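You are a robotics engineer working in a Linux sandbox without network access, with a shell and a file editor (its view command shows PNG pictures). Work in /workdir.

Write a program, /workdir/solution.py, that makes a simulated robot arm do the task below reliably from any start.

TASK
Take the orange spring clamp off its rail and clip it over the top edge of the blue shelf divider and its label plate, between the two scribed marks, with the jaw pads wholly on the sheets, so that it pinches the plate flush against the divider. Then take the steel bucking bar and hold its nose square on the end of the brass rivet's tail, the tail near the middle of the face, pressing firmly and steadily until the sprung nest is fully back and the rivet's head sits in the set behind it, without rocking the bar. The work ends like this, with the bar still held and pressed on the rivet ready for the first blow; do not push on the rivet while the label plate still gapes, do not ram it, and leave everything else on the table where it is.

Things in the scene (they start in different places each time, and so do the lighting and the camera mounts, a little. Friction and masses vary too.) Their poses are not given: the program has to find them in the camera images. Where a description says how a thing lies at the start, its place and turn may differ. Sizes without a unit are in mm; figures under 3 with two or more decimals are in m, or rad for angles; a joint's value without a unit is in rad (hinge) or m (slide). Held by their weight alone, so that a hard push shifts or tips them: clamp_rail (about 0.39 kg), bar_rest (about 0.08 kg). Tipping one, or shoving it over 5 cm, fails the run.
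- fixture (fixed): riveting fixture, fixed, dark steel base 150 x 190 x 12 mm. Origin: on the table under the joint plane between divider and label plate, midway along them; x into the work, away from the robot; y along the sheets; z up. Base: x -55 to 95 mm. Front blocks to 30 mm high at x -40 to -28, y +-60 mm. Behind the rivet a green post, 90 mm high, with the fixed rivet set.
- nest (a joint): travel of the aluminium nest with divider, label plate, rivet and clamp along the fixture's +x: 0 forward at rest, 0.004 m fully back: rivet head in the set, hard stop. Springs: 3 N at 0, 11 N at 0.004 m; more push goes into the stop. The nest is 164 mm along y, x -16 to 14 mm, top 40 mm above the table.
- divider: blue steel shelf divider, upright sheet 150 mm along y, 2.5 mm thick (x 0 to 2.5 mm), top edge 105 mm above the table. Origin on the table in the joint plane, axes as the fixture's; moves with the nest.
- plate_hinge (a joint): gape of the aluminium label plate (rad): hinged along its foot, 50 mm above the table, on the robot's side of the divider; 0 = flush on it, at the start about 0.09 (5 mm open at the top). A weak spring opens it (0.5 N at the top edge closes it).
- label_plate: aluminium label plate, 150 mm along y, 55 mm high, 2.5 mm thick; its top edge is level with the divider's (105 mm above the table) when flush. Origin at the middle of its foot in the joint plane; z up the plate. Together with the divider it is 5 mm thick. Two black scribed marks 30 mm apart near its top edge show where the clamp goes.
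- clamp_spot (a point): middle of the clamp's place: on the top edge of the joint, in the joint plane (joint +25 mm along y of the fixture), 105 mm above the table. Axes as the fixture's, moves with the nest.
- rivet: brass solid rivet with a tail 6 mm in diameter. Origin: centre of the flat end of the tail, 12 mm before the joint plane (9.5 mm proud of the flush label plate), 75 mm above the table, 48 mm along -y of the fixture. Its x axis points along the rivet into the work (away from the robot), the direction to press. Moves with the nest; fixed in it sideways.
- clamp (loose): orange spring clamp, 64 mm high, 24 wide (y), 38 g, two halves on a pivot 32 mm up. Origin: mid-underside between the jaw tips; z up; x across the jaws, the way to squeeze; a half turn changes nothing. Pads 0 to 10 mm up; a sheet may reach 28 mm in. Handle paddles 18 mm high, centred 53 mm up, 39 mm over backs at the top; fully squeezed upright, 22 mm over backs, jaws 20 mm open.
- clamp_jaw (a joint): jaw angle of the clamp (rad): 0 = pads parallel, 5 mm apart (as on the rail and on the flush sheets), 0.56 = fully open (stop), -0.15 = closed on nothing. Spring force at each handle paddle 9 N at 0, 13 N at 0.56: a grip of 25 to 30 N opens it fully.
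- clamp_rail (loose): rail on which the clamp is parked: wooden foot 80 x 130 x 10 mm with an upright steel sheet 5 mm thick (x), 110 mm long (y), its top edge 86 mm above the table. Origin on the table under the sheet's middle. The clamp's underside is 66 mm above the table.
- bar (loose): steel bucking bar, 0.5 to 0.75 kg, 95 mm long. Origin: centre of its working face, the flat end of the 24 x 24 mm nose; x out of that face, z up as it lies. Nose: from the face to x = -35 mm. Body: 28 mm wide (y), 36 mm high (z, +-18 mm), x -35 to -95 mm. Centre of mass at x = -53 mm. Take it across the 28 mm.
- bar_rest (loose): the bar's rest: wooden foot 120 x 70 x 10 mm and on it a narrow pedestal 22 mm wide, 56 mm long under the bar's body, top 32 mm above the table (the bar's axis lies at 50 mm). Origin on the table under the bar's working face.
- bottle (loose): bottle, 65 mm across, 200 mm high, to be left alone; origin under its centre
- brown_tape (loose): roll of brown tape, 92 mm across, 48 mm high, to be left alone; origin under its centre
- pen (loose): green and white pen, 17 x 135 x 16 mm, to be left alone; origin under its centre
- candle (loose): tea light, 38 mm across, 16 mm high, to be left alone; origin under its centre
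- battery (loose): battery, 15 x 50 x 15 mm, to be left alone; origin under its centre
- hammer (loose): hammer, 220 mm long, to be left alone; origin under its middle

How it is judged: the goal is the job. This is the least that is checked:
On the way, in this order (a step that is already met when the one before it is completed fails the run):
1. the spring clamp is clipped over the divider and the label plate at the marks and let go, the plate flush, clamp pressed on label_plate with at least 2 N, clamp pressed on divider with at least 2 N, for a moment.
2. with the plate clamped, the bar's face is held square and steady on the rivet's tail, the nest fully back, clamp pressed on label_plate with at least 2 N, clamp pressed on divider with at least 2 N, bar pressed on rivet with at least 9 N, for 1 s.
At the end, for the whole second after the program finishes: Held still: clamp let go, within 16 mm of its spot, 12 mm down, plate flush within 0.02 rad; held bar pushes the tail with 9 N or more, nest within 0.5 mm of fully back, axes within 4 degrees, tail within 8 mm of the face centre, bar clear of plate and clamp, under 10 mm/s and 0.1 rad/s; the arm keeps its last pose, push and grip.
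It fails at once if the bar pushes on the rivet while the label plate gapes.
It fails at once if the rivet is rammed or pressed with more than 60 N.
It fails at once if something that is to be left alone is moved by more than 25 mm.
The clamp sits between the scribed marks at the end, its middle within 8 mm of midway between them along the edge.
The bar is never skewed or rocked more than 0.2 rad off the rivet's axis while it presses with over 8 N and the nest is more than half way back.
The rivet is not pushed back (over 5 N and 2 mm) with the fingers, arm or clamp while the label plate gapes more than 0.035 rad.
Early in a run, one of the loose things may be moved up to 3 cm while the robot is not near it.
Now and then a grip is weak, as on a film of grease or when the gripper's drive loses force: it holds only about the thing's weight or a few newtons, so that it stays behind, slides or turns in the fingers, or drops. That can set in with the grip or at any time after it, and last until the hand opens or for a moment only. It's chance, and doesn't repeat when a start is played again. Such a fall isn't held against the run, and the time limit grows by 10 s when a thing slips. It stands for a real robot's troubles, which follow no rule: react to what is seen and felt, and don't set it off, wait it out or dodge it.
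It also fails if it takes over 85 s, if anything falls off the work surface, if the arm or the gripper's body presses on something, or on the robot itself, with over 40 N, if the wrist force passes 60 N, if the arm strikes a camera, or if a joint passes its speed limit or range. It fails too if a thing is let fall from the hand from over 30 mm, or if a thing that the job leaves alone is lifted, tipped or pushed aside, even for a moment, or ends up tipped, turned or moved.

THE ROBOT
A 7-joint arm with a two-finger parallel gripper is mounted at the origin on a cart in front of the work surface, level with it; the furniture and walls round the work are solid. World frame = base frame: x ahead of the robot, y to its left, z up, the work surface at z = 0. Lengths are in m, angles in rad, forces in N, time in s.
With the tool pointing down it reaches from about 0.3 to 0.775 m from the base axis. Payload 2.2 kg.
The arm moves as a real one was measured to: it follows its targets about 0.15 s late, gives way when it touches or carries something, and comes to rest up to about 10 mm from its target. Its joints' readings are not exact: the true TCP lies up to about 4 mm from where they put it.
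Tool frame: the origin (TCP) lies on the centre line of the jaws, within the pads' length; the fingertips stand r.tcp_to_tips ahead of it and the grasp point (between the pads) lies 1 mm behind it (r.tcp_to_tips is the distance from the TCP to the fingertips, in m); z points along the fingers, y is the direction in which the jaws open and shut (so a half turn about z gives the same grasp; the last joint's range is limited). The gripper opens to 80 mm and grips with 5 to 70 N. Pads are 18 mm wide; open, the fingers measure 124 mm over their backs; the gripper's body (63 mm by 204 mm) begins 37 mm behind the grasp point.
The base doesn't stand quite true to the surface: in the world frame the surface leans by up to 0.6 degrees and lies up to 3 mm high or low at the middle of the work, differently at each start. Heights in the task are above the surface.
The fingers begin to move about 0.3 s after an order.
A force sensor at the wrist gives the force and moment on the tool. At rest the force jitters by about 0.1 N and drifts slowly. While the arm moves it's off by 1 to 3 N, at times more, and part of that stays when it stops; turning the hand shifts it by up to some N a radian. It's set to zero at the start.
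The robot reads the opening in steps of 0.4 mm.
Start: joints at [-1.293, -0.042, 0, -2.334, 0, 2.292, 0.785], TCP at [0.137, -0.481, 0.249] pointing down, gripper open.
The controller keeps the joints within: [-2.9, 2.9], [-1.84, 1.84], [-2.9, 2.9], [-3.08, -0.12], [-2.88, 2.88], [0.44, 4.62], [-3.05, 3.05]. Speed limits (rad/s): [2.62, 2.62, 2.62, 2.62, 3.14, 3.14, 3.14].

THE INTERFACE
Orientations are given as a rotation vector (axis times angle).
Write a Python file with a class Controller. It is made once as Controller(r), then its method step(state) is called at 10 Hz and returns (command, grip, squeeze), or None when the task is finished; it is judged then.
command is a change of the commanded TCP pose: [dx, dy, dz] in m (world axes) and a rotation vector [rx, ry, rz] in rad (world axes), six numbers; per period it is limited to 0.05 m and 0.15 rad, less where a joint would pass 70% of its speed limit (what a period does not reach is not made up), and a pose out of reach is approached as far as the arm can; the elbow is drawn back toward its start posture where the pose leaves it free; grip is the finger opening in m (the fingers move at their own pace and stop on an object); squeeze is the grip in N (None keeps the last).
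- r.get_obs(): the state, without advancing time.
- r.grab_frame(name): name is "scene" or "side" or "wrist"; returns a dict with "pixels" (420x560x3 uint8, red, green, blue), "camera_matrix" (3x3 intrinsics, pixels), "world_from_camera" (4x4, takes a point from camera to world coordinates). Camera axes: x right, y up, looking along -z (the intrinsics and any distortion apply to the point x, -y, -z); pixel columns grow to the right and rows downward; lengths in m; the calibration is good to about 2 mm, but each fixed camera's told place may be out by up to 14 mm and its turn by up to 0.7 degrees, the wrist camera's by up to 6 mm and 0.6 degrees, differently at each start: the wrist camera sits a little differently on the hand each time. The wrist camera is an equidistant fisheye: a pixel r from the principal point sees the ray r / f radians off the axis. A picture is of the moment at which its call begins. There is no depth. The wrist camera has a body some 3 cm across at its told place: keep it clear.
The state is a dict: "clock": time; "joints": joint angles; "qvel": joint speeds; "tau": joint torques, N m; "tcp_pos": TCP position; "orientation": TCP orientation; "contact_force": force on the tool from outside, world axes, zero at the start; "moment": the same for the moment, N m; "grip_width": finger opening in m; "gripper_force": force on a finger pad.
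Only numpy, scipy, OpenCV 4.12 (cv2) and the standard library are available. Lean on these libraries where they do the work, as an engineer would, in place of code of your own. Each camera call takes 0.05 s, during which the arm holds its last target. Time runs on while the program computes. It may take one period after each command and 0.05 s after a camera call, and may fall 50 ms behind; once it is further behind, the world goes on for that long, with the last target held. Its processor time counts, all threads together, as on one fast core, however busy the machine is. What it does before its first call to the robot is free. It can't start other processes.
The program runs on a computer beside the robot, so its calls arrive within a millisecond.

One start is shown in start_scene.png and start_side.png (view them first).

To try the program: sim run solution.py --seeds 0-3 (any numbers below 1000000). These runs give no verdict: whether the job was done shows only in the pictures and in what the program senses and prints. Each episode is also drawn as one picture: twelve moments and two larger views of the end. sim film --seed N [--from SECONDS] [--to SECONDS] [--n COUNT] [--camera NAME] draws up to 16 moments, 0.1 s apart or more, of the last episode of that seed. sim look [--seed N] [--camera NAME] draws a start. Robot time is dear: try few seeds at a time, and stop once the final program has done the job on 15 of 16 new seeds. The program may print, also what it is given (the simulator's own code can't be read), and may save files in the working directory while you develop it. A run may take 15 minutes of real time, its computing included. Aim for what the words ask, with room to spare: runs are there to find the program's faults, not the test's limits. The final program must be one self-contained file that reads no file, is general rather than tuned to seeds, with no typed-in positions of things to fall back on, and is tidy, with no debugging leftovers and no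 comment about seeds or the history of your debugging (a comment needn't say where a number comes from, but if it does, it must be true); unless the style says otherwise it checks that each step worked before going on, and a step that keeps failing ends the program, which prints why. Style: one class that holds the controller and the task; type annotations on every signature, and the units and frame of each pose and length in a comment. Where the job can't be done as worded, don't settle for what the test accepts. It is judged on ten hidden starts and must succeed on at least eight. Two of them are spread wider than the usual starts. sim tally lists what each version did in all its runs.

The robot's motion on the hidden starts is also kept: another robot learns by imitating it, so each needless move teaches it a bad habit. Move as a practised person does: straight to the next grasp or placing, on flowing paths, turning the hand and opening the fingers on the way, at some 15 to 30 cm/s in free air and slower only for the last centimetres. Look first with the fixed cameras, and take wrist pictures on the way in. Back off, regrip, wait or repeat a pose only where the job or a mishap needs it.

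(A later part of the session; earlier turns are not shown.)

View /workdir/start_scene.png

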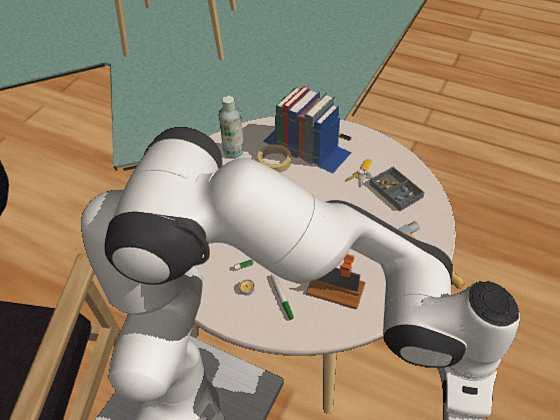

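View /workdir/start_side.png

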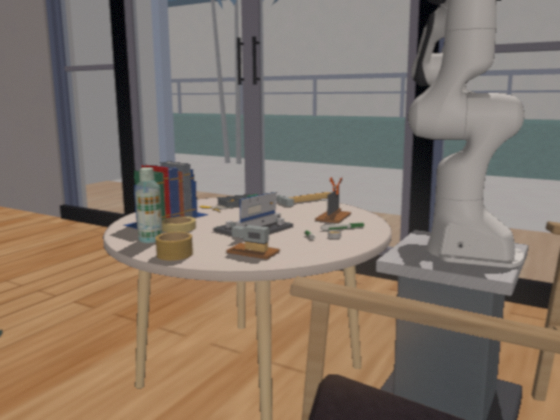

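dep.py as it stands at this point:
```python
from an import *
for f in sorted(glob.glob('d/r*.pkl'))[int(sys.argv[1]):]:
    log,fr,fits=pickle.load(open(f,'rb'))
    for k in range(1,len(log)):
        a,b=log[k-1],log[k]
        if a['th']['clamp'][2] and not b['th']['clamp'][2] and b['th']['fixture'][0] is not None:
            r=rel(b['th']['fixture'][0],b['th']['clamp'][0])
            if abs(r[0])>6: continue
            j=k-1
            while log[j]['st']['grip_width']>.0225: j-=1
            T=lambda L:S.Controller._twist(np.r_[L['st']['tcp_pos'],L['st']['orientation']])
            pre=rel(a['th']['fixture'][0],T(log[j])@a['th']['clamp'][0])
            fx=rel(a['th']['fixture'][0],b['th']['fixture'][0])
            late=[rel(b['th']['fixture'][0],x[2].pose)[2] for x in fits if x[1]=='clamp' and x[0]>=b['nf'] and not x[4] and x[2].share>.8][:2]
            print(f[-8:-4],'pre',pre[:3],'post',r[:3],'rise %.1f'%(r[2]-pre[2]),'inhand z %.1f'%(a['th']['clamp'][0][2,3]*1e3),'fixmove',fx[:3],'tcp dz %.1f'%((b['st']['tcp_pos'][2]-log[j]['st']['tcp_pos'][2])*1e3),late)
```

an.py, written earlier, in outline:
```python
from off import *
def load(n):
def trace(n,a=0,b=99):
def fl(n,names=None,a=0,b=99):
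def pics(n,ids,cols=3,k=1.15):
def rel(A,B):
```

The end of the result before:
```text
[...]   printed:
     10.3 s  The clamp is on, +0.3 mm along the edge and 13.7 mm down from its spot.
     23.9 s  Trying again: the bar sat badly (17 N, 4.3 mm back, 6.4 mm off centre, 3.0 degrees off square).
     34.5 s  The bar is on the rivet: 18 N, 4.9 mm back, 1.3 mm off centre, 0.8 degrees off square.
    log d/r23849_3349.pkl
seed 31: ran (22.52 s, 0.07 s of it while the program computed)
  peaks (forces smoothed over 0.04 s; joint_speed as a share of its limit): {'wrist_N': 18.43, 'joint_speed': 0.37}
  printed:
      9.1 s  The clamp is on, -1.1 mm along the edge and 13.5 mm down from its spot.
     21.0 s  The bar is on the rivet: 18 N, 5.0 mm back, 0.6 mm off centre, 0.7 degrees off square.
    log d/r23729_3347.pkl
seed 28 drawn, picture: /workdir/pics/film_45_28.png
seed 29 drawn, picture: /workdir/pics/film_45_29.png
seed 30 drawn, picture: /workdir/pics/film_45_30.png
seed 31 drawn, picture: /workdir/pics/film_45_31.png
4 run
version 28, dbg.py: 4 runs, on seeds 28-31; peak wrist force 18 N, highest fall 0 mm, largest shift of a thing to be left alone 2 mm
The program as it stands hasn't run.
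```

```bash
cd /workdir && export OMP_NUM_THREADS=1; python dep.py -4; python -c "
from an import *
fl(3344,['rail','clamp'],0,16); trace(3346,7,9.6);fl(3346,['clamp','fixture'],6.5,10); trace(3349,14.5,21); fl(3349,['bar'],14,22)
def ids(n,ts):
    log,fr,fits=load(n);T=np.array([f[1]['clock'] if f[0]=='wrist' else -9 for f in fr]);return [int(abs(T-t).argmin()) for t in ts]
log=load(3344)[0];print([(round(L['st']['clock'],1),desc(L['th']['rail'][0])) for L in log[:140:20]])
pics(3344,[0,1]+ids(3344,[2,3,4,9]),3,1);a=cv2.imread('m.png');pics(3349,ids(3349,[16,17.5,20]),3,1);cv2.imwrite('m.png',np.vstack([a,cv2.imread('m.png')]))
" | cut -c1-170 | awk 'NR%2==0 || /^f/ || /^\[/'
```

View /workdir/m.png

```text
3347 pre [-0.4 23.3 87.6] post [ 1.  23.9 91.5] rise 3.9 inhand z 58.8 fixmove [0.1 0.  0. ] tcp dz -0.7 []
3344 pre [ 0.3 24.2 87.1] post [ 0.9 24.7 90.2] rise 3.1 inhand z 58.0 fixmove [0.2 0.1 0. ] tcp dz -0.6 []
3346 pre [ 0.1 25.2 86.3] post [ 0.8 25.8 88.8] rise 2.5 inhand z 57.3 fixmove [0.1 0.1 0.3] tcp dz -0.4 []
3349 pre [-0.6 25.1 88.2] post [ 1.3 25.3 91.3] rise 3.1 inhand z 57.8 fixmove [ 0.  -0.1  0.2] tcp dz -1.7 [np.float64(91.3)]
f2 0.37 rail      25/28/110 0.89 [ 426.9 -208.7   -1.5] [ 0.688 -0.    -0.002]
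f3 0.62 rail      30/38/124 0.79 [ 434.2 -218.5   -0.9] [ 0.701 -0.001  0.001]
f4 0.87 rail      40/88/151 0.30 [ 428.5 -211.8   -0.1] [0.7   0.002 0.001]
f5 1.12 rail      39/93/93 0.27 [ 392.  -168.8    1.4] [ 0.699  0.003 -0.001]
f6 1.37 rail      46/116/116 0.27 [ 398.4 -174.8    1.6] [0.7   0.004 0.002]
f7 1.62 rail      48/148/148 0.25 [ 397.9 -171.6    0.6] [ 0.695  0.007 -0.   ]
f8 1.87 rail      48/156/156 0.25 [ 400.6 -173.6    0.1] [ 0.686  0.006 -0.002]
f9 2.12 rail      65/172/172 0.25 [ 401.4 -174.7    1.5] [ 0.692 -0.001 -0.002]
f10 2.37 rail      75/171/171 0.28 [ 403.7 -177.5    2. ] [ 0.693 -0.001  0.002]
f11 2.62 rail      66/132/132 0.32 [ 405.5 -179.3    2.2] [ 0.69  -0.002 -0.004]
f12 2.87 rail      67/132/132 0.32 [ 404.3 -177.7    1.9] [ 0.691 -0.002 -0.004]
f13 3.12 rail      65/130/130 0.32 [ 403.6 -176.9    1.9] [ 0.692 -0.001 -0.002]
f14 3.37 rail      65/130/130 0.32 [ 403.2 -176.4    2.4] [ 0.69  -0.002 -0.002]
f15 3.62 rail      59/132/132 0.27 [ 397.8 -169.9    2.1] [ 0.689 -0.002 -0.001]
f16 3.87 rail      58/132/132 0.27 [ 397.6 -169.6    2.2] [ 0.689 -0.002 -0.   ]
f17 4.12 rail      58/132/132 0.27 [ 397.6 -169.7    2.1] [ 0.69  -0.002 -0.001]
f18 4.37 rail      58/132/132 0.27 [ 397.6 -169.7    2.2] [ 0.69  -0.002  0.   ]
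f19 4.62 rail      58/132/132 0.27 [ 397.7 -169.7    2.2] [ 0.689 -0.001  0.   ]
f20 4.87 rail      63/128/128 0.30 [ 402.7 -175.9    2.2] [ 0.69  -0.001 -0.003]
f21 5.12 rail      59/132/132 0.27 [ 397.6 -169.7    2.2] [ 0.69  -0.002  0.   ]
f22 5.47 rail      59/130/130 0.27 [ 399.9 -172.6    2.3] [ 0.689 -0.001 -0.001]
f23 5.72 rail      60/130/130 0.27 [ 401.5 -174.5    2.1] [ 0.692 -0.001 -0.002]
f24 5.97 rail      70/134/134 0.35 [ 407.4 -181.8    2.2] [ 0.69  -0.001 -0.002]
f25 6.22 rail      58/137/137 0.32 [ 401.5 -174.1    2.2] [ 0.692 -0.003 -0.   ]
f26 6.47 rail      72/139/139 0.40 [ 405.7 -178.7    2.3] [ 0.689 -0.003 -0.002]
f27 6.72 rail      76/141/141 0.35 [ 404.1 -176.4    2.1] [0.686 0.    0.002]
f28 6.97 rail      78/139/139 0.36 [ 403.1 -174.8    2. ] [ 0.683 -0.003  0.   ]
f29 7.22 rail      81/141/141 0.35 [ 402.7 -174.2    1.9] [ 0.681 -0.004  0.001]
f30 7.57 rail      83/144/144 0.33 [ 402.6 -173.9    1.7] [ 0.682 -0.005  0.   ]
f31 7.82 rail      123/127/127 0.97 [ 415.4 -189.4    1.7] [ 0.69  -0.007 -0.006]
f32 8.07 rail      114/140/140 0.81 [ 415.9 -189.2    1.4] [ 0.69  -0.008 -0.01 ]
f33 8.32 rail      155/168/168 0.92 [ 416.6 -188.9    1.2] [ 0.69  -0.01  -0.013]
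f34 8.57 rail      151/155/155 0.97 [ 417.1 -188.6    1.3] [ 0.69  -0.011 -0.012]
f35 8.82 rail      147/157/157 0.94 [ 417.4 -188.3    1.3] [ 0.69  -0.012 -0.011]
f36 9.07 rail      147/154/154 0.95 [ 417.7 -188.1    1.3] [ 0.689 -0.013 -0.011]
f37 9.32 rail      147/155/155 0.95 [ 417.8 -188.     1.3] [ 0.689 -0.014 -0.01 ]
f38 9.57 rail      147/155/155 0.95 [ 417.9 -187.9    1.2] [ 0.689 -0.014 -0.009]
f39 9.82 rail      148/159/159 0.93 [ 418.  -187.8    1.3] [ 0.689 -0.015 -0.009]
f40 12.37 rail      146/166/166 0.88 [ 415.8 -188.2    1. ] [ 0.69  -0.014 -0.012]
f40 12.37 clamp     88/90/90 0.98 [ 400.2 -170.4   67.4] [ 0.697 -0.011 -0.019]
f40 12.37 clamp     89/90/90 0.99 [ 399.8 -170.1   67. ] [ 0.691 -0.011 -0.011]
f40 12.37 clamp     89/91/91 0.98 [ 400.4 -170.5   67.5] [ 0.701 -0.011 -0.024]
f40 12.37 clamp     27/63/63 0.43 [ 389.6 -158.6   66.8] [0.625 0.009 0.292]
f40 12.37 clamp     26/114/114 0.23 [ 416.9 -188.7   74.7] [ 0.684 -0.062 -0.539]
f40 12.37 clamp     21/58/58 0.36 [ 385.7 -154.2   70.8] [0.653 0.018 0.542]
f40 12.37 clamp     49/102/102 0.48 [ 409.2 -180.    70.4] [ 0.797  0.01  -0.332]
f40 12.37 clamp     38/117/117 0.32 [ 419.4 -188.9   76. ] [ 0.818  0.004 -0.693]
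f40 12.37 clamp     28/90/90 0.31 [ 379.9 -143.5   81.9] [0.608 0.04  0.784]
f41 12.52 rail      153/154/154 0.99 [ 415.8 -188.2    1.1] [ 0.69  -0.013 -0.013]
f41 12.52 clamp     89/90/90 0.99 [ 399.9 -170.2   67.1] [ 0.692 -0.01  -0.013]
f42 12.77 rail      151/152/152 0.99 [ 415.9 -188.3    1.1] [ 0.69  -0.013 -0.013]
f42 12.77 clamp     87/90/90 0.97 [ 399.9 -170.2   67.1] [ 0.693 -0.01  -0.014]
f43 13.02 rail      132/133/133 0.99 [ 415.8 -188.5    1.2] [ 0.69  -0.012 -0.013]
f43 13.02 clamp     90/92/92 0.98 [ 400.  -170.4   67. ] [ 0.693 -0.011 -0.014]
f44 13.27 rail      121/122/122 0.99 [ 415.6 -188.9    1.3] [ 0.69  -0.01  -0.013]
f44 13.27 clamp     93/94/94 0.99 [ 399.7 -170.5   66.8] [ 0.691 -0.01  -0.014]
f45 13.52 rail      118/119/119 0.99 [ 415.1 -189.2    1.5] [ 0.69  -0.007 -0.014]
f45 13.52 clamp     98/100/100 0.98 [ 399.3 -170.4   66.5] [ 0.69  -0.009 -0.013]
f46 13.77 rail      118/119/119 0.99 [ 414.7 -189.3    1.7] [ 0.69  -0.004 -0.014]
f46 13.77 clamp     93/93/93 1.00 [ 399.1 -170.3   66.3] [ 0.69  -0.007 -0.012]
f47 14.02 rail      118/119/119 0.99 [ 414.6 -189.3    1.7] [ 0.69  -0.003 -0.014]
f47 14.02 clamp     90/94/94 0.96 [ 399.  -170.3   66.6] [ 0.69  -0.006 -0.012]
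f48 14.27 rail      121/121/121 1.00 [ 414.5 -189.2    1.6] [ 0.69  -0.003 -0.014]
f48 14.27 clamp     94/95/95 0.99 [ 398.9 -170.3   66.8] [ 0.69  -0.004 -0.011]
f49 14.52 rail      122/123/123 0.99 [ 414.4 -189.1    1.6] [ 0.69  -0.002 -0.014]
f49 14.52 clamp     94/96/96 0.98 [ 398.9 -170.3   67. ] [ 0.69  -0.004 -0.011]
f50 14.77 rail      124/124/124 1.00 [ 414.4 -189.1    1.6] [ 0.69  -0.002 -0.013]
f50 14.77 clamp     95/96/96 0.99 [ 398.8 -170.3   67. ] [ 0.69  -0.003 -0.011]
f51 15.02 rail      124/125/125 0.99 [ 414.3 -189.1    1.5] [ 0.69  -0.002 -0.014]
f51 15.02 clamp     93/97/97 0.96 [ 398.8 -170.2   67. ] [ 0.69  -0.003 -0.011]
 7.24 f26  cpu   0 [610.1  38.8 168. ] ref [611.6  42.8 158.9] -1.67 err [ 1.5  4.  -9.1 -4.  -9.5  9.9] F [ 0.2 -0.4 -0.9] w21.5 g45
 7.49 f27  cpu   2 [611.3  42.3 161. ] ref [611.8  43.1 153.4] -1.67 err [ 0.5  0.9 -7.6 -2.1 -3.2  5.1] F [ 0.2 -0.7 -0.6] w21.5 g45
 7.74 f28  cpu   1 [612.1  43.6 157.2] ref [611.8  43.1 148.1] -1.67 err [-0.2 -0.5 -9.2 -1.4  2.1  1.5] F [-0.5 -1.3 -0.1] w21.5 g45
 7.99 f29  cpu   4 [612.6  42.2 148.4] ref [611.8  43.  144.7] -1.67 err [-0.7  0.8 -3.7 -0.3  5.   1.6] F [ 0.5 -1.  -1. ] w21.5 g45
 8.19 f29  cpu   2 [613.   42.2 145.2] ref [611.8  43.  144.7] -1.67 err [-1.2  0.8 -0.5 -1.1  7.3  0. ] F [ 0.1 -0.7 -0.2] w21.5 g45
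 8.39 f29  cpu   0 [613.2  42.4 144.9] ref [611.8  43.  144.7] -1.67 err [-1.3  0.6 -0.3 -2.4 10.4 -1.4] F [ 0.2 -0.7 -0.4] w21.5 g45
 8.59 f29  cpu   1 [612.9  42.3 144.3] ref [611.8  43.  144.7] -1.67 err [-1.1  0.7  0.4  0.5 10.  -1.5] F [ 0.  -0.3 -0.8] w21.5 g45
 8.79 f29  cpu   1 [612.4  43.1 143.6] ref [611.8  43.  144.7] -1.67 err [-0.6 -0.   1.1  9.6  3.3 -0.3] F [ 0.6 -0.8 -0.4] w21.5 g45
 8.99 f29  cpu   0 [612.4  43.2 143.5] ref [611.8  43.  144.7] -1.67 err [-0.6 -0.2  1.2  9.1  0.4  0.2] F [ 0.5 -0.8 -0.6] w28.0 g9
 9.19 f29  cpu   0 [612.4  43.  143.1] ref [611.8  43.  144.7] -1.67 err [-0.6  0.   1.5  1.6 -0.5 -0. ] F [ 0.4 -0.7 -0.1] w47.2 g0
 9.44 f31  cpu  41 [612.8  43.  143.5] ref [611.8  43.1 173.2] -1.67 err [-1.   0.1 29.7 -0.6 -0.1 -1.9] F [ 0.2 -0.8  0.1] w57.8 g0
f24 6.59 clamp   H 77/84/90 0.92 [-0.9  0.3 57.4] [-1.571 -0.     0.003]
f24 6.59 fixture   159/209/209 0.76 [609.6  20.2   0. ] [-0.092 -0.    -0.007]
f25 6.84 clamp   H 85/94/100 0.90 [-0.9  0.3 57.4] [-1.571 -0.     0.003]
f25 6.84 fixture   235/236/236 1.00 [609.4  17.8  -0.6] [-0.094  0.    -0.009]
f26 7.09 clamp   H 82/88/94 0.93 [-0.9  0.3 57.4] [-1.571 -0.     0.003]
f26 7.09 fixture   224/224/224 1.00 [609.3  17.1  -0.6] [-0.095  0.    -0.01 ]
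f27 7.34 clamp   H 79/84/90 0.94 [-0.9  0.4 57.4] [-1.571 -0.     0.003]
f27 7.34 fixture   223/223/223 1.00 [609.5  17.4   0. ] [-0.095 -0.    -0.011]
f28 7.59 clamp   H 81/85/91 0.95 [-0.9  0.4 57.3] [-1.57  -0.     0.003]
f28 7.59 fixture   223/225/225 0.99 [609.5  17.3   0.3] [-0.095 -0.    -0.011]
f29 7.84 clamp   H 80/84/90 0.95 [-0.9  0.4 57.3] [-1.57  -0.     0.003]
f29 7.84 fixture   221/224/224 0.99 [609.6  17.2   0.2] [-0.096 -0.    -0.011]
f30 9.29 fixture   222/231/231 0.96 [609.7  17.2   0.6] [-0.095 -0.001 -0.011]
f30 9.29 clamp     79/80/88 0.99 [613.   43.9  89.1] [-0.093  0.031 -0.011]
f31 9.44 fixture   229/240/240 0.95 [609.7  17.3   0.7] [-0.095 -0.001 -0.011]
f32 9.69 fixture   224/238/238 0.94 [609.9  17.3   1.3] [-0.095 -0.    -0.011]
f33 9.94 fixture   197/228/228 0.86 [609.4  18.2   0.6] [-0.091  0.    -0.011]
14.62 f51  cpu   1 [ 365.8 -209.1   47.2] ref [ 365.5 -209.2   47.2] 0.08 err [-0.2 -0.1  0.   2.2  2.2 -2.9] F [-0.1 -0.8  0. ] w49.9 g0
14.82 f51  cpu   0 [ 365.8 -209.1   47.2] ref [ 365.5 -209.2   47.2] 0.08 err [-0.3 -0.1  0.   2.4  2.6 -3.2] F [-0.  -0.5 -0.1] w30.2 g0
15.03 f51  cpu   9 [ 365.9 -209.2   47.3] ref [ 365.5 -209.2   53.2] 0.08 err [-0.4 -0.   6.  -2.1  2.2 -2.1] F [-1.3  0.4  1.3] w27.6 g70
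15.28 f52  cpu   6 [ 365.8 -208.3   47.5] ref [ 377.2 -198.    90.9] 0.08 err [11.4 10.4 43.4 -9.3 -4.4 -0.4] F [-0.3 -2.1 -4.8] w27.6 g70
15.53 f53  cpu   2 [ 376.2 -199.5   72.9] ref [ 417.6 -158.8   92.9] 0.06 err [ 41.4  40.7  20.1 -22.3 -16.6  -4.8] F [-1.9 -1.7 -5.9] w27.6 g70
15.78 f54  cpu   2 [ 412.  -154.7   93.2] ref [ 450.4 -127.    90.2] 0.05 err [ 38.4  27.8  -3.  -29.6  -9.3  -6.1] F [-0.5  2.2 -6.1] w27.6 g70
16.02 f55  cpu   3 [ 441.4 -121.5   90.3] ref [ 472.2 -107.    87.4] 0.04 err [ 30.8  14.5  -2.9 -23.2 -11.8  -4.8] F [-0.7  0.9 -7.1] w27.6 g70
16.27 f56  cpu   4 [ 463.9 -106.7   85.7] ref [496.7 -93.2  80.4] 0.04 err [ 32.8  13.5  -5.3  -6.5 -11.   -4.2] F [-0.4 -0.3 -7.1] w27.6 g70
16.52 f57  cpu   8 [488.2 -92.7  81.1] ref [512.9 -90.8  72.8] 0.04 err [24.7  1.9 -8.3 -8.6 -6.7 -3.1] F [-0.1  0.3 -6.3] w27.6 g70
16.77 f58  cpu   2 [507.3 -91.7  72.7] ref [524.  -91.   71.6] 0.04 err [16.7  0.6 -1.1 -4.8 -7.5 -2.1] F [ 0.1 -0.9 -6.7] w27.6 g70
17.02 f59  cpu   5 [519.9 -93.   69.6] ref [531.4 -90.6  71.7] 0.04 err [11.5  2.4  2.1 -1.7 -5.7 -0.9] F [-0.2 -1.  -7.6] w27.6 g70
17.27 f60  cpu   3 [529.6 -90.9  72.5] ref [535.8 -90.4  72.7] 0.04 err [ 6.3  0.5  0.2 -0.1  1.2 -4. ] F [ 0.2 -0.9 -6.7] w27.6 g70
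17.52 f61  cpu   1 [534.5 -90.   72.8] ref [539.  -90.2  72.9] 0.04 err [ 4.5 -0.3  0.  -0.1  2.2 -3. ] F [ 0.2 -0.4 -6.5] w27.6 g70
17.73 f61  cpu   2 [537.5 -90.3  72.4] ref [542.  -90.1  72.9] 0.04 err [ 4.5  0.3  0.5  0.   1.3 -1.4] F [-0.1 -1.  -5.8] w27.6 g70
17.98 f62  cpu   0 [541.2 -90.2  72.9] ref [545.  -89.9  73. ] 0.04 err [ 3.8  0.2  0.1 -0.   0.7 -0.4] F [ 0.1 -0.5 -6.9] w27.6 g70
18.18 f62  cpu   1 [541.6 -90.   72.5] ref [549.5 -89.7  73. ] 0.04 err [ 7.9  0.2  0.6  0.  -4.6 -0.9] F [-3.2 -0.9 -5.9] w27.6 g70
18.43 f63  cpu   4 [542.7 -89.9  72.6] ref [555.5 -89.4  73.1] 0.04 err [12.8  0.5  0.5 -0.1 -7.5 -1. ] F [-5.6 -0.8 -5.6] w27.6 g70
18.62 f63  cpu   4 [544.4 -89.9  72.8] ref [561.5 -89.1  73.2] 0.04 err [17.1  0.7  0.5 -0.1 -8.6 -0.9] F [-8.1 -1.1 -5.2] w27.6 g70
18.88 f64  cpu   2 [546.  -89.8  72.7] ref [566.9 -88.9  73.3] 0.04 err [ 20.9   0.9   0.6  -0.  -10.9  -1.2] F [-13.   -1.4  -4.2] w27.6 g70
19.07 f64  cpu   0 [546.2 -89.8  72.8] ref [569.5 -88.8  73.4] 0.04 err [ 23.2   1.    0.5  -0.1 -12.7  -1.4] F [-16.9  -0.9  -3.2] w27.6 g70
19.32 f65  cpu   0 [546.3 -89.8  72.9] ref [569.5 -88.8  73.4] 0.04 err [ 23.2   1.1   0.5  -0.2 -12.6  -1.3] F [-17.4  -0.9  -3.3] w27.6 g70
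19.52 f65  cpu   0 [546.3 -89.8  72.9] ref [569.5 -88.8  73.4] 0.04 err [ 23.2   1.1   0.5  -0.2 -12.6  -1.3] F [-17.7  -0.9  -3.3] w27.6 g70
19.77 f66  cpu   0 [546.3 -89.8  72.9] ref [569.5 -88.8  73.4] 0.04 err [ 23.2   1.1   0.5  -0.3 -12.6  -1.2] F [-17.6  -1.   -3.2] w27.6 g70
19.98 f66  cpu   0 [546.3 -89.8  72.9] ref [569.5 -88.8  73.4] 0.04 err [ 23.2   1.1   0.5  -0.4 -12.6  -1.1] F [-17.7  -0.8  -3.5] w27.6 g70
20.23 f67  cpu   0 [546.3 -89.8  72.9] ref [569.5 -88.8  73.4] 0.04 err [ 23.2   1.1   0.5  -0.4 -12.7  -0.9] F [-17.9  -0.8  -3.2] w27.6 g70
20.43 f67  cpu   2 [546.3 -89.8  72.9] ref [569.5 -88.8  73.4] 0.04 err [ 23.2   1.1   0.5  -0.4 -12.6  -0.8] F [-17.4  -0.9  -3.2] w27.6 g70
20.68 f68  cpu   1 [546.  -89.8  72.7] ref [526.5 -90.8  72.7] 0.04 err [-19.5  -1.   -0.   -0.5 -13.3  -0.8] F [-13.1  -1.3  -2.9] w27.6 g70
20.88 f69  cpu 588 [532.2 -90.5  64.5] ref [525.1 -91.4  73.1] 0.04 err [-7.  -0.9  8.6  4.4 -1.3  3.8] F [-1.8 -1.6 -8. ] w27.6 g70
f52 15.12 bar     H 51/56/90 0.91 [55.7 -0.4  0.2] [-0.007 -0.015 -0.008]
f53 15.38 bar     H 50/56/90 0.89 [55.7 -0.5  0.5] [-0.009 -0.023 -0.009]
f54 15.62 bar     H 39/57/91 0.68 [55.7 -0.5  0.6] [-0.009 -0.025 -0.009]
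f54 15.62 bar     H 46/56/91 0.82 [55.6 -0.5  2.2] [-0.009 -0.055 -0.006]
f55 15.88 bar     H 39/57/91 0.68 [55.7 -0.5  0.7] [-0.01  -0.028 -0.009]
f55 15.88 bar     H 44/56/91 0.79 [55.7 -0.5  2. ] [-0.01  -0.057 -0.008]
f56 16.12 bar     H 40/57/91 0.70 [55.7 -0.5  0.7] [-0.011 -0.029 -0.01 ]
f56 16.12 bar     H 44/56/91 0.79 [55.6 -0.5  2. ] [-0.01  -0.056 -0.008]
f57 16.38 bar     H 40/56/91 0.71 [55.7 -0.5  0.7] [-0.011 -0.03  -0.01 ]
f57 16.38 bar     H 44/56/91 0.79 [55.6 -0.5  2.1] [-0.011 -0.058 -0.009]
f58 16.62 bar     H 39/56/91 0.70 [55.7 -0.5  0.8] [-0.011 -0.031 -0.01 ]
f58 16.62 bar     H 45/56/91 0.80 [55.6 -0.5  2.1] [-0.011 -0.059 -0.009]
f59 16.88 bar     H 32/56/91 0.57 [55.8 -0.5  0.8] [-0.011 -0.032 -0.01 ]
f59 16.88 bar     H 37/56/91 0.66 [55.7 -0.4  2. ] [-0.011 -0.057 -0.01 ]
f60 17.12 bar     H 35/56/91 0.62 [55.7 -0.4  0.8] [-0.011 -0.032 -0.01 ]
f60 17.12 bar     H 40/56/91 0.71 [55.6 -0.4  2.1] [-0.011 -0.054 -0.01 ]
f61 17.38 bar     H 36/56/91 0.64 [55.7 -0.5  0.8] [-0.011 -0.032 -0.01 ]
f61 17.38 bar     H 37/56/91 0.66 [55.6 -0.5  2.1] [-0.011 -0.057 -0.01 ]
f62 17.82 bar     H 30/52/86 0.58 [55.7 -0.3  1. ] [-0.011 -0.032 -0.01 ]
f62 17.82 bar     H 31/52/86 0.60 [55.7 -0.4  1.4] [-0.011 -0.033 -0.01 ]
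f63 18.27 bar     H 17/48/82 0.35 [55.6 -0.3  1. ] [-0.011 -0.032 -0.01 ]
f63 18.27 bar     H 30/48/81 0.62 [55.1 -0.3  6.6] [-0.011 -0.074 -0.009]
f64 18.73 bar     H 25/40/73 0.62 [55.1 -0.3  6.5] [-0.011 -0.072 -0.009]
f64 18.73 bar     H 26/40/73 0.65 [55.1 -0.4  6.5] [-0.011 -0.072 -0.009]
f65 19.18 bar     H 23/38/71 0.61 [55.1 -0.3  6.4] [-0.012 -0.071 -0.009]
f65 19.18 bar     H 23/38/71 0.61 [55.1 -0.3  6.3] [-0.011 -0.068 -0.009]
f66 19.62 bar     H 23/38/71 0.61 [55.1 -0.3  6.4] [-0.012 -0.071 -0.009]
f66 19.62 bar     H 23/38/71 0.61 [55.  -0.3  6.3] [-0.012 -0.069 -0.009]
f67 20.07 bar     H 23/38/71 0.61 [55.1 -0.4  6.4] [-0.012 -0.071 -0.009]
f67 20.07 bar     H 23/38/71 0.61 [55.1 -0.4  6.3] [-0.012 -0.069 -0.009]
f68 20.52 bar     H 23/38/71 0.61 [55.1 -0.4  6.3] [-0.012 -0.071 -0.009]
f68 20.52 bar     H 23/38/71 0.61 [55.1 -0.4  6.3] [-0.012 -0.07  -0.009]
f69 20.88 bar     H 10/17/29 0.59 [ 16.4  -0.2 -19.3] [-0.029  0.72  -0.033]
f69 20.88 bar     H 40/59/91 0.68 [55.  -0.4  6.7] [-0.005 -0.061  0.002]
f69 20.88 bar     H 8/46/46 0.17 [ 51.   -0.8 -31.4] [0.036 1.228 0.031]
f69 20.88 bar     H 26/56/80 0.46 [67.6 -0.6  8.8] [-0.013 -0.092 -0.009]
f69 20.88 bar     H 18/58/68 0.31 [26.2 -2.  68.4] [-0.193 -1.492  0.171]
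f69 20.88 bar     H 24/67/83 0.36 [ 38.4   0.1 -61.7] [0.166 1.436 0.174]
f69 20.88 bar     H 13/16/46 0.81 [ 30.2  -0.4 -50.8] [-0.028  0.937 -0.029]
f69 20.88 bar     H 14/58/61 0.24 [ 49.    0.6 -44.6] [-0.096  1.267 -0.095]
f69 20.88 bar     H 30/53/92 0.57 [49.5 -0.6  9.4] [-0.021 -0.154 -0.002]
f69 20.88 bar     H 16/43/54 0.37 [67.2 -1.3 48.5] [-0.005 -0.599  0.002]
f69 20.88 bar     H 15/47/70 0.32 [66.2 -1.3 51.2] [-0.009 -0.675  0.01 ]
f69 20.88 bar     H 23/53/73 0.43 [70.7 -0.6 11. ] [-0.013 -0.126 -0.008]
f70 21.12 bar     H 38/59/91 0.64 [55.  -0.4  6.5] [-0.005 -0.061  0.004]
f70 21.12 bar     H 38/58/91 0.66 [55.  -0.3  6.5] [-0.005 -0.061  0.004]
f71 21.37 bar     H 36/58/91 0.62 [55.1 -0.3  6.4] [-0.005 -0.062  0.005]
f71 21.37 bar     H 41/59/91 0.69 [55.  -0.3  7.7] [-0.004 -0.086  0.007]
f72 21.62 bar     H 38/58/91 0.66 [55.1 -0.3  6.3] [-0.006 -0.066  0.005]
f72 21.62 bar     H 44/58/91 0.76 [55.1 -0.2  7.3] [-0.006 -0.089  0.006]
f73 21.87 bar     H 39/58/91 0.67 [55.2 -0.2  6.3] [-0.006 -0.069  0.005]
f73 21.87 bar     H 45/59/92 0.76 [55.1 -0.2  7.5] [-0.006 -0.095  0.006]
[(0.0, '[ 403.961 -178.809    0.       0.543    0.       0.   ]'), (2.8, '[ 403.961 -178.809    0.       0.543    0.       0.   ]'), (5.3, '[ 403.961 -178.809    0.
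```

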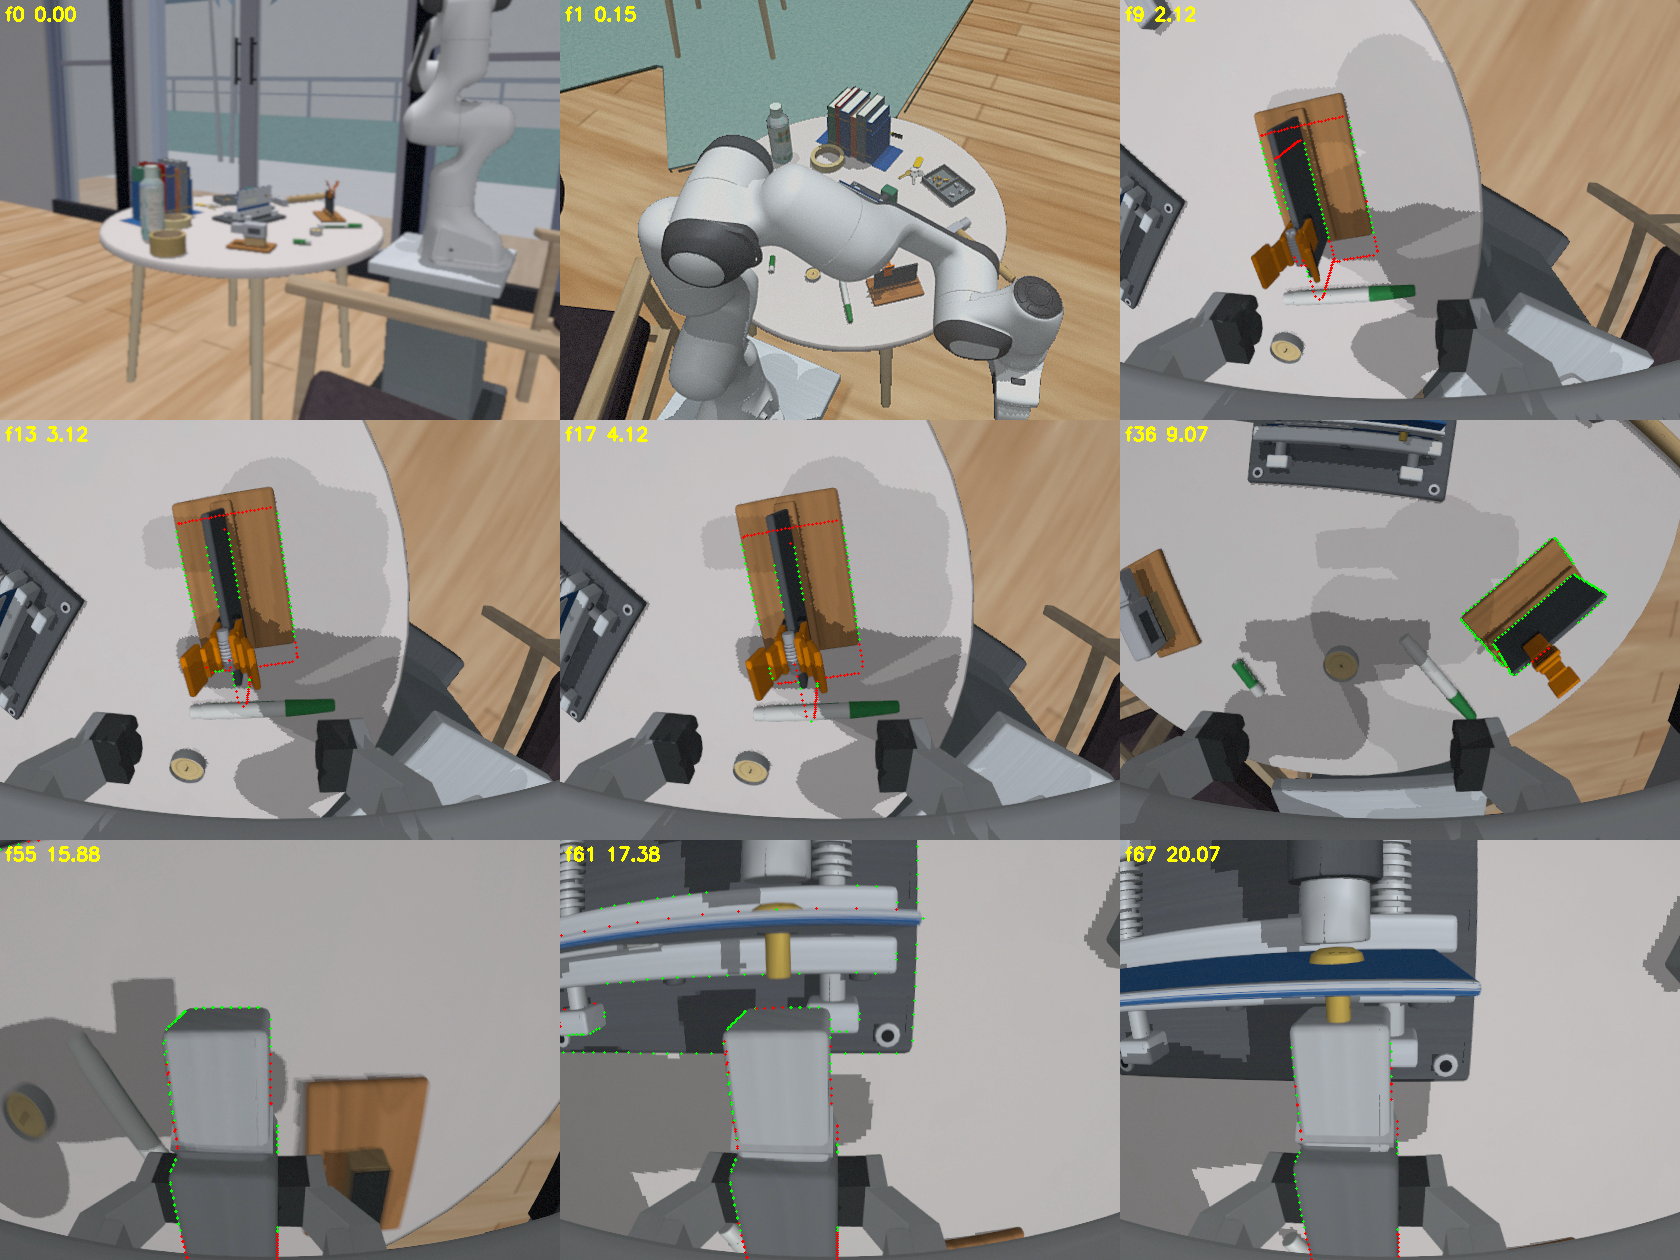

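```bash
cd /workdir && export OMP_NUM_THREADS=1; python -c "
from an import *
log,fr,fits=load(3349)
ids=[52,53,55,61,62,63,67,70]+[i for i,f in enumerate(fr) if f[0]=='wrist' and f[1]['clock']>26][2::12][:2]
I=[]
for j in ids:
    im=cv2.resize((255*(fr[j][2]['pixels'][150:410,130:310]/255)**.75).astype(np.uint8)[...,::-1],None,fx=2,fy=2,interpolation=cv2.INTER_CUBIC)
    for y in (40,80,330): cv2.line(im,(0,y),(50,y),(0,0,255));cv2.line(im,(300,y),(360,y),(0,0,255))
    cv2.line(im,(68,0),(68,30),(0,0,255))
    cv2.putText(im,f'f{j}',(105,20),0,.6,(0,255,255),2);I.append(im)
cv2.imwrite('m.png',np.vstack([np.hstack(I[:5]),np.hstack(I[5:])]))
for L in log:
    if 14.8<L['st']['clock']<20 : print(round(L['st']['clock'],1),L['st']['moment'].round(2),L['st']['gripper_force'].__round__(1),end=' | ')
summ(3349)
" | cut -c1-1800
```

View /workdir/m.png

```text
14.8 [ 0.01  0.09 -0.  ] 0.0 | 14.9 [ 0.11  0.38 -0.04] 69.9 | 15.0 [ 0.2   0.34 -0.03] 69.9 | 15.1 [ 0.01  0.44 -0.01] 69.9 | 15.3 [-0.21 -0.05 -0.  ] 69.9 | 15.4 [-0.05  0.32  0.01] 69.9 | 15.5 [-0.22  0.16  0.01] 69.9 | 15.6 [-0.35  0.29  0.  ] 69.9 | 15.8 [ 0.2  -0.02  0.02] 69.9 | 15.9 [0.03 0.18 0.01] 69.9 | 16.0 [0.11 0.03 0.02] 69.9 | 16.1 [-0.09  0.18  0.  ] 69.9 | 16.3 [-0.02  0.13  0.01] 69.9 | 16.4 [-0.1   0.23  0.  ] 69.9 | 16.5 [0.1  0.13 0.02] 69.9 | 16.6 [0.02 0.16 0.01] 69.9 | 16.8 [-0.01  0.13  0.01] 69.9 | 16.9 [-0.04  0.2   0.01] 69.9 | 17.0 [-0.05  0.15  0.01] 69.9 | 17.1 [-0.04  0.19  0.01] 69.9 | 17.3 [-0.01  0.13  0.01] 69.9 | 17.4 [-0.02  0.19  0.01] 69.9 | 17.5 [-0.01  0.16  0.01] 69.9 | 17.6 [-0.02  0.19  0.01] 69.9 | 17.7 [-0.02  0.18  0.  ] 69.9 | 17.8 [-0.04  0.15  0.01] 64.0 | 18.0 [-0.01  0.17  0.01] 70.0 | 18.1 [-0.03  0.45  0.01] 70.0 | 18.2 [-0.04  0.7   0.01] 70.0 | 18.3 [-0.02  0.85  0.03] 70.0 | 18.4 [-0.02  1.17  0.03] 70.0 | 18.5 [-0.04  1.46  0.03] 70.0 | 18.6 [-0.03  1.77  0.03] 70.0 | 18.7 [-0.04  2.1   0.05] 70.0 | 18.9 [-0.09  2.59  0.04] 70.0 | 19.0 [-0.07  2.98  0.06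] 70.0 | 19.1 [-0.04  3.33  0.07] 70.0 | 19.2 [-0.03  3.45  0.07] 70.0 | 19.3 [-0.03  3.5   0.08] 70.0 | 19.4 [-0.03  3.5   0.07] 70.0 | 19.5 [-0.04  3.51  0.08] 70.0 | 19.6 [-0.04  3.51  0.08] 70.0 | 19.8 [-0.05  3.5   0.07] 70.0 | 19.9 [-0.04  3.51  0.08] 70.0 | 20.0 [-0.04  3.5   0.07] 70.0 | == 3349 T 34.5
  t 6.6 held (True, False) w 21.5 err [-0.4 -0.3  6.8] q7 0.09 ref [ 0.5   0.17  0.12  1.13 -0.01 -0.01]
  t 10.3 held (False, False) w 55.9 err [0.1 0.  6.9] q7 -0.83 ref [ 0.6  -0.01  0.15  1.62  0.01 -0.04]
  t 15.0 held (False, True) w 27.6 err [-0.4 -0.   6. ] q7 0.01 ref [ 0.37 -0.21  0.05  0.08 -0.03  0.  ]
  t 23.9 held (False, False) w 53.3 err [-2.2  0.8  3.6] q7 0.48 ref [ 0.48 -0.11  0.02  0.04 -0.08 -0.01]
  t 29.4 held (False, True) w 27.6 err [-1.2  0.1  7.8] q7 0.47 ref [ 0.48 -0.11  0.02  0.04  0.01  0.01]
  clamp on fix [ 1.3 25.3 91.3  1.3  5.4 -4.3] 0.98
  clamp on fix [ 1.7 25.4 90.6  0.7  7.5  3.8] 1.0
   clamp in hand [   0.4   -1.6   58.  1571.2  -22.9   12. ] [   0.7   -1.6   57.8 1572.1  -24.4   14.8] 0.91 0.92 0.90 0.88 0.88 0.93 0.88 0.93 0.96 0.98 0.98 0.98
   bar in hand [ 55.7  -0.4   0.2  -6.8 -15.4  -8.2] [ 54.   -0.2  -1.5  -6.8 -35.7  -7.7] 0.91 0.89 0.68 0.82 0.68 0.79 0.70 0.79 0.71 0.79 0.70 0.80 0.57 0.66 0.62 0.71 0.64 0.66 0.58 0.60 0.35 0.62 0.62 0.65 0.61 0.61 0.61 0.61 0.61 0.61 0.61 0.61 0.59 0.68 0.17 0.46 0.31 0.36 0.81 0.24 0.57 0.37 0.32 0.43 0.64 0.66 0.62 0.69 0.66 0.76 0.67 0.76 0.69 0.76 0.72 0.78 0.74 0.78 0.72 0.76 0.78 0.83 0.59 0.70 0.44 0.83 0.79 0.79 0.79 0.77 0.75 0.79 0.63 0.67 0.69 0.71 0.63 0.70 0.57 0.62 0.62 0.64 0.64 0.71 0.65 0.66 0.65 0.64 0.65 0.70 0.65 0.75
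```

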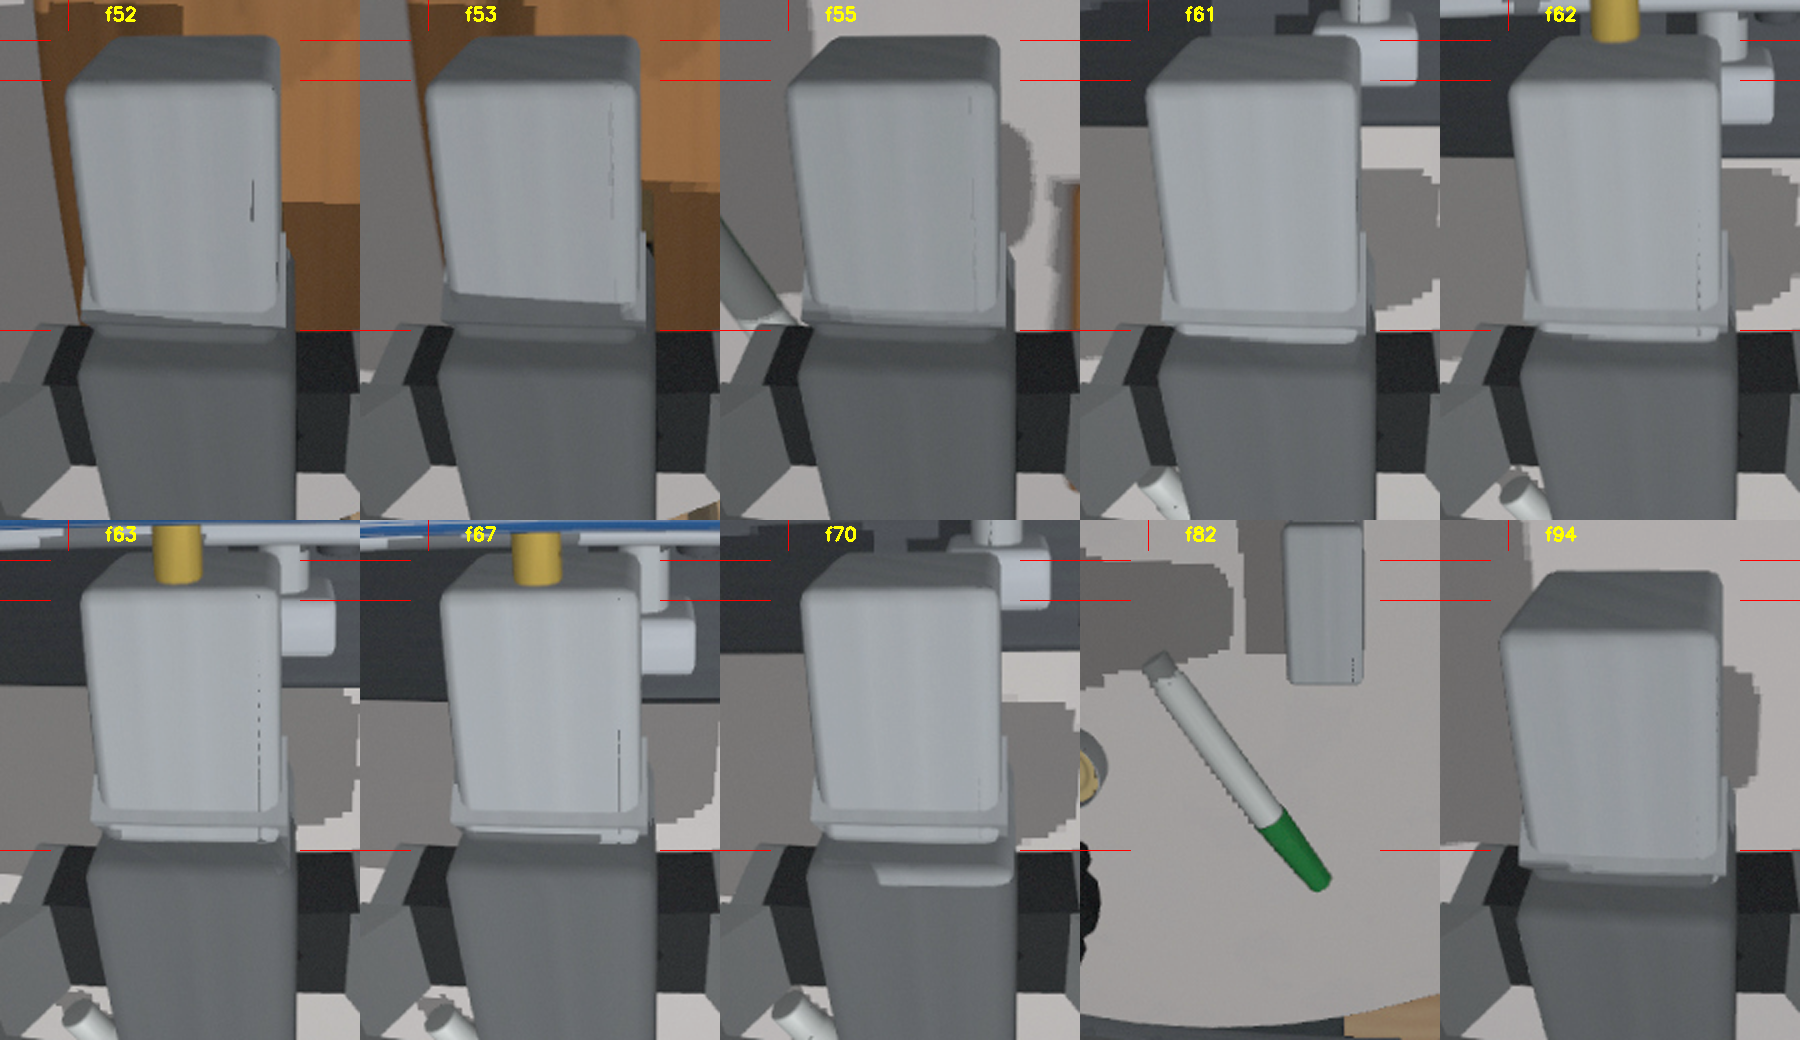

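```bash
cd /workdir && export OMP_NUM_THREADS=1; cat > pit.py <<'EOF'
from an import *
for f in sorted(glob.glob('d/r*.pkl'))[int(sys.argv[1]):]:
    log,fr,fits=pickle.load(open(f,'rb'))
    e=lambda p:Ro.from_matrix(p[:3,:3]).as_euler('ZYX')
    for k in range(1,len(log)):
        a,b=log[k-1],log[k]
        if b['th']['bar'][2] and not a['th']['bar'][2]:
            F=a['th']['fixture'][0];T=S.Controller._twist(np.r_[b['st']['tcp_pos'],b['st']['orientation']])
            H=[L['th']['bar'][0] for L in log[k:k+42] if L['th']['bar'][2]]
            print(f[-8:-4],'fix',e(F)[1:].round(3),'rest',rel(F,a['th']['rest'][0])[[2,4,5]],'bar',rel(F,a['th']['bar'][0])[[2,4,5]],'inhand->world',[rel(F,T@h)[[2,4]].tolist() for h in (H[min(3,len(H)-1)],H[-1])]);break
EOF
python pit.py 11
```

```text
2067 fix [ 0.003 -0.003] rest [-0.7  1.9 -6.5] bar [49.1  9.7 -4.7] inhand->world [[49.0, 17.9], [49.1, 19.8]]
2070 fix [0.004 0.001] rest [ 0.1  1.7 -4.1] bar [49.7  7.6 -3. ] inhand->world [[50.0, 13.8], [50.3, 9.5]]
2277 fix [0.002 0.001] rest [0.9 4.5 1.1] bar [51.6  4.   5.8] inhand->world [[51.2, 8.1], [51.1, 7.0]]
2279 fix [-0.004  0.01 ] rest [-0.   1.1 -7.5] bar [49.7  5.4 -2.8] inhand->world [[49.7, 15.6], [49.6, 22.8]]
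2283 fix [-0.012 -0.003] rest [ 0.4  1.7 -1. ] bar [50.2  2.5 -4.3] inhand->world [[50.5, 12.4], [50.4, 8.3]]
2275 fix [-0.002 -0.003] rest [-0.5  0.6 -3.6] bar [49.   8.2  4.2] inhand->world [[49.1, 9.6], [49.0, 4.8]]
2428 fix [-0.01  -0.005] rest [-1.   0.8 -0.7] bar [48.9  6.1 -3.6] inhand->world [[49.0, 10.5], [49.2, 8.7]]
2421 fix [-0.007 -0.003] rest [-0.8 -0.1 -3.2] bar [49.7  0.5  3.6] inhand->world [[49.5, 2.1], [50.4, -71.5]]
2425 fix [ 0.007 -0.005] rest [ 0.8 -5.8  4.7] bar [51.5 -8.5  7.2] inhand->world [[51.1, -9.1], [45.5, 0.8]]
2628 fix [-0.012  0.008] rest [ 0.9  3.2 -9. ] bar [51.5 -2.4 -5.8] inhand->world [[51.5, 8.3], [51.5, 9.2]]
2629 fix [-0.002  0.006] rest [-1.5 -0.  -3.4] bar [48.  14.2  3.6] inhand->world [[48.4, 5.9], [48.4, 3.7]]
2621 fix [-0.02  -0.007] rest [-1.8  8.9 16.6] bar [48.3 17.9  6.4] inhand->world [[50.7, -29.9], [50.7, -29.9]]
2620 fix [ 0.005 -0.002] rest [-3.1 -0.5 -2.7] bar [47.4  0.   0.5] inhand->world [[47.1, 3.5], [47.0, 4.3]]
2840 fix [-0.001 -0.007] rest [-0.7  4.3 -2.3] bar [49.1  8.6 -0.5] inhand->world [[49.0, 13.2], [48.8, 16.1]]
2832 fix [-0.002  0.005] rest [-1.7 -0.4 -2.9] bar [48.  13.4  4.2] inhand->world [[48.4, 4.2], [48.2, 3.4]]
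2838 fix [-0.011 -0.01 ] rest [-0.6 10.1  2.4] bar [50.1  8.3 -6.7] inhand->world [[49.6, 13.9], [49.8, 13.2]]
2830 fix [ 0.004 -0.003] rest [-2.9  0.7 -2.4] bar [47.5  2.   0.9] inhand->world [[47.2, 5.4], [47.2, 6.4]]
2971 fix [-0.013  0.01 ] rest [-0.7  0.5 -4.7] bar [49.3  8.5  2.7] inhand->world [[49.2, 5.9], [49.4, -0.4]]
2977 fix [ 0.002 -0.005] rest [-0.4  2.9 -0.5] bar [50.2 12.3 15.3] inhand->world [[49.8, 6.1], [49.9, 3.6]]
2978 fix [ 0.003 -0.01 ] rest [-1.3 -0.5  2.9] bar [48.5 11.2 -0.4] inhand->world [[48.4, 9.9], [48.7, 11.0]]
3137 fix [-0.009  0.01 ] rest [ -0.  -4. -10.] bar [50.1  1.3 -1.2] inhand->world [[49.8, -1.6], [49.5, 3.1]]
3141 fix [-0.001 -0.007] rest [ -0.6 -11.3  11. ] bar [ 49.5 -13.1   3.7] inhand->world [[49.4, 5.6], [49.4, 7.7]]
3145 fix [-0.006 -0.005] rest [-0.9  4.2 -0.1] bar [49.8  6.9 -0.8] inhand->world [[49.4, 11.1], [49.4, 9.5]]
3347 fix [-0.011  0.003] rest [-0.3 -0.7 -3.6] bar [49.7  3.5  4.9] inhand->world [[49.5, 3.2], [49.5, 2.7]]
3344 fix [-0.007 -0.006] rest [ 0.3 -6.6  7.5] bar [50.2  1.3  4.1] inhand->world [[50.4, -2.6], [50.4, -5.2]]
3346 fix [-0.005 -0.005] rest [-1.9  3.6 -8.5] bar [48.6  5.6 -4.2] inhand->world [[48.6, 10.4], [48.8, 8.7]]
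3349 fix [-0.019  0.004] rest [  5.5   3.8 -13.7] bar [ 56.3 -13.4  -0.3] inhand->world [[55.9, 7.4], [50.1, 55.4]]
```

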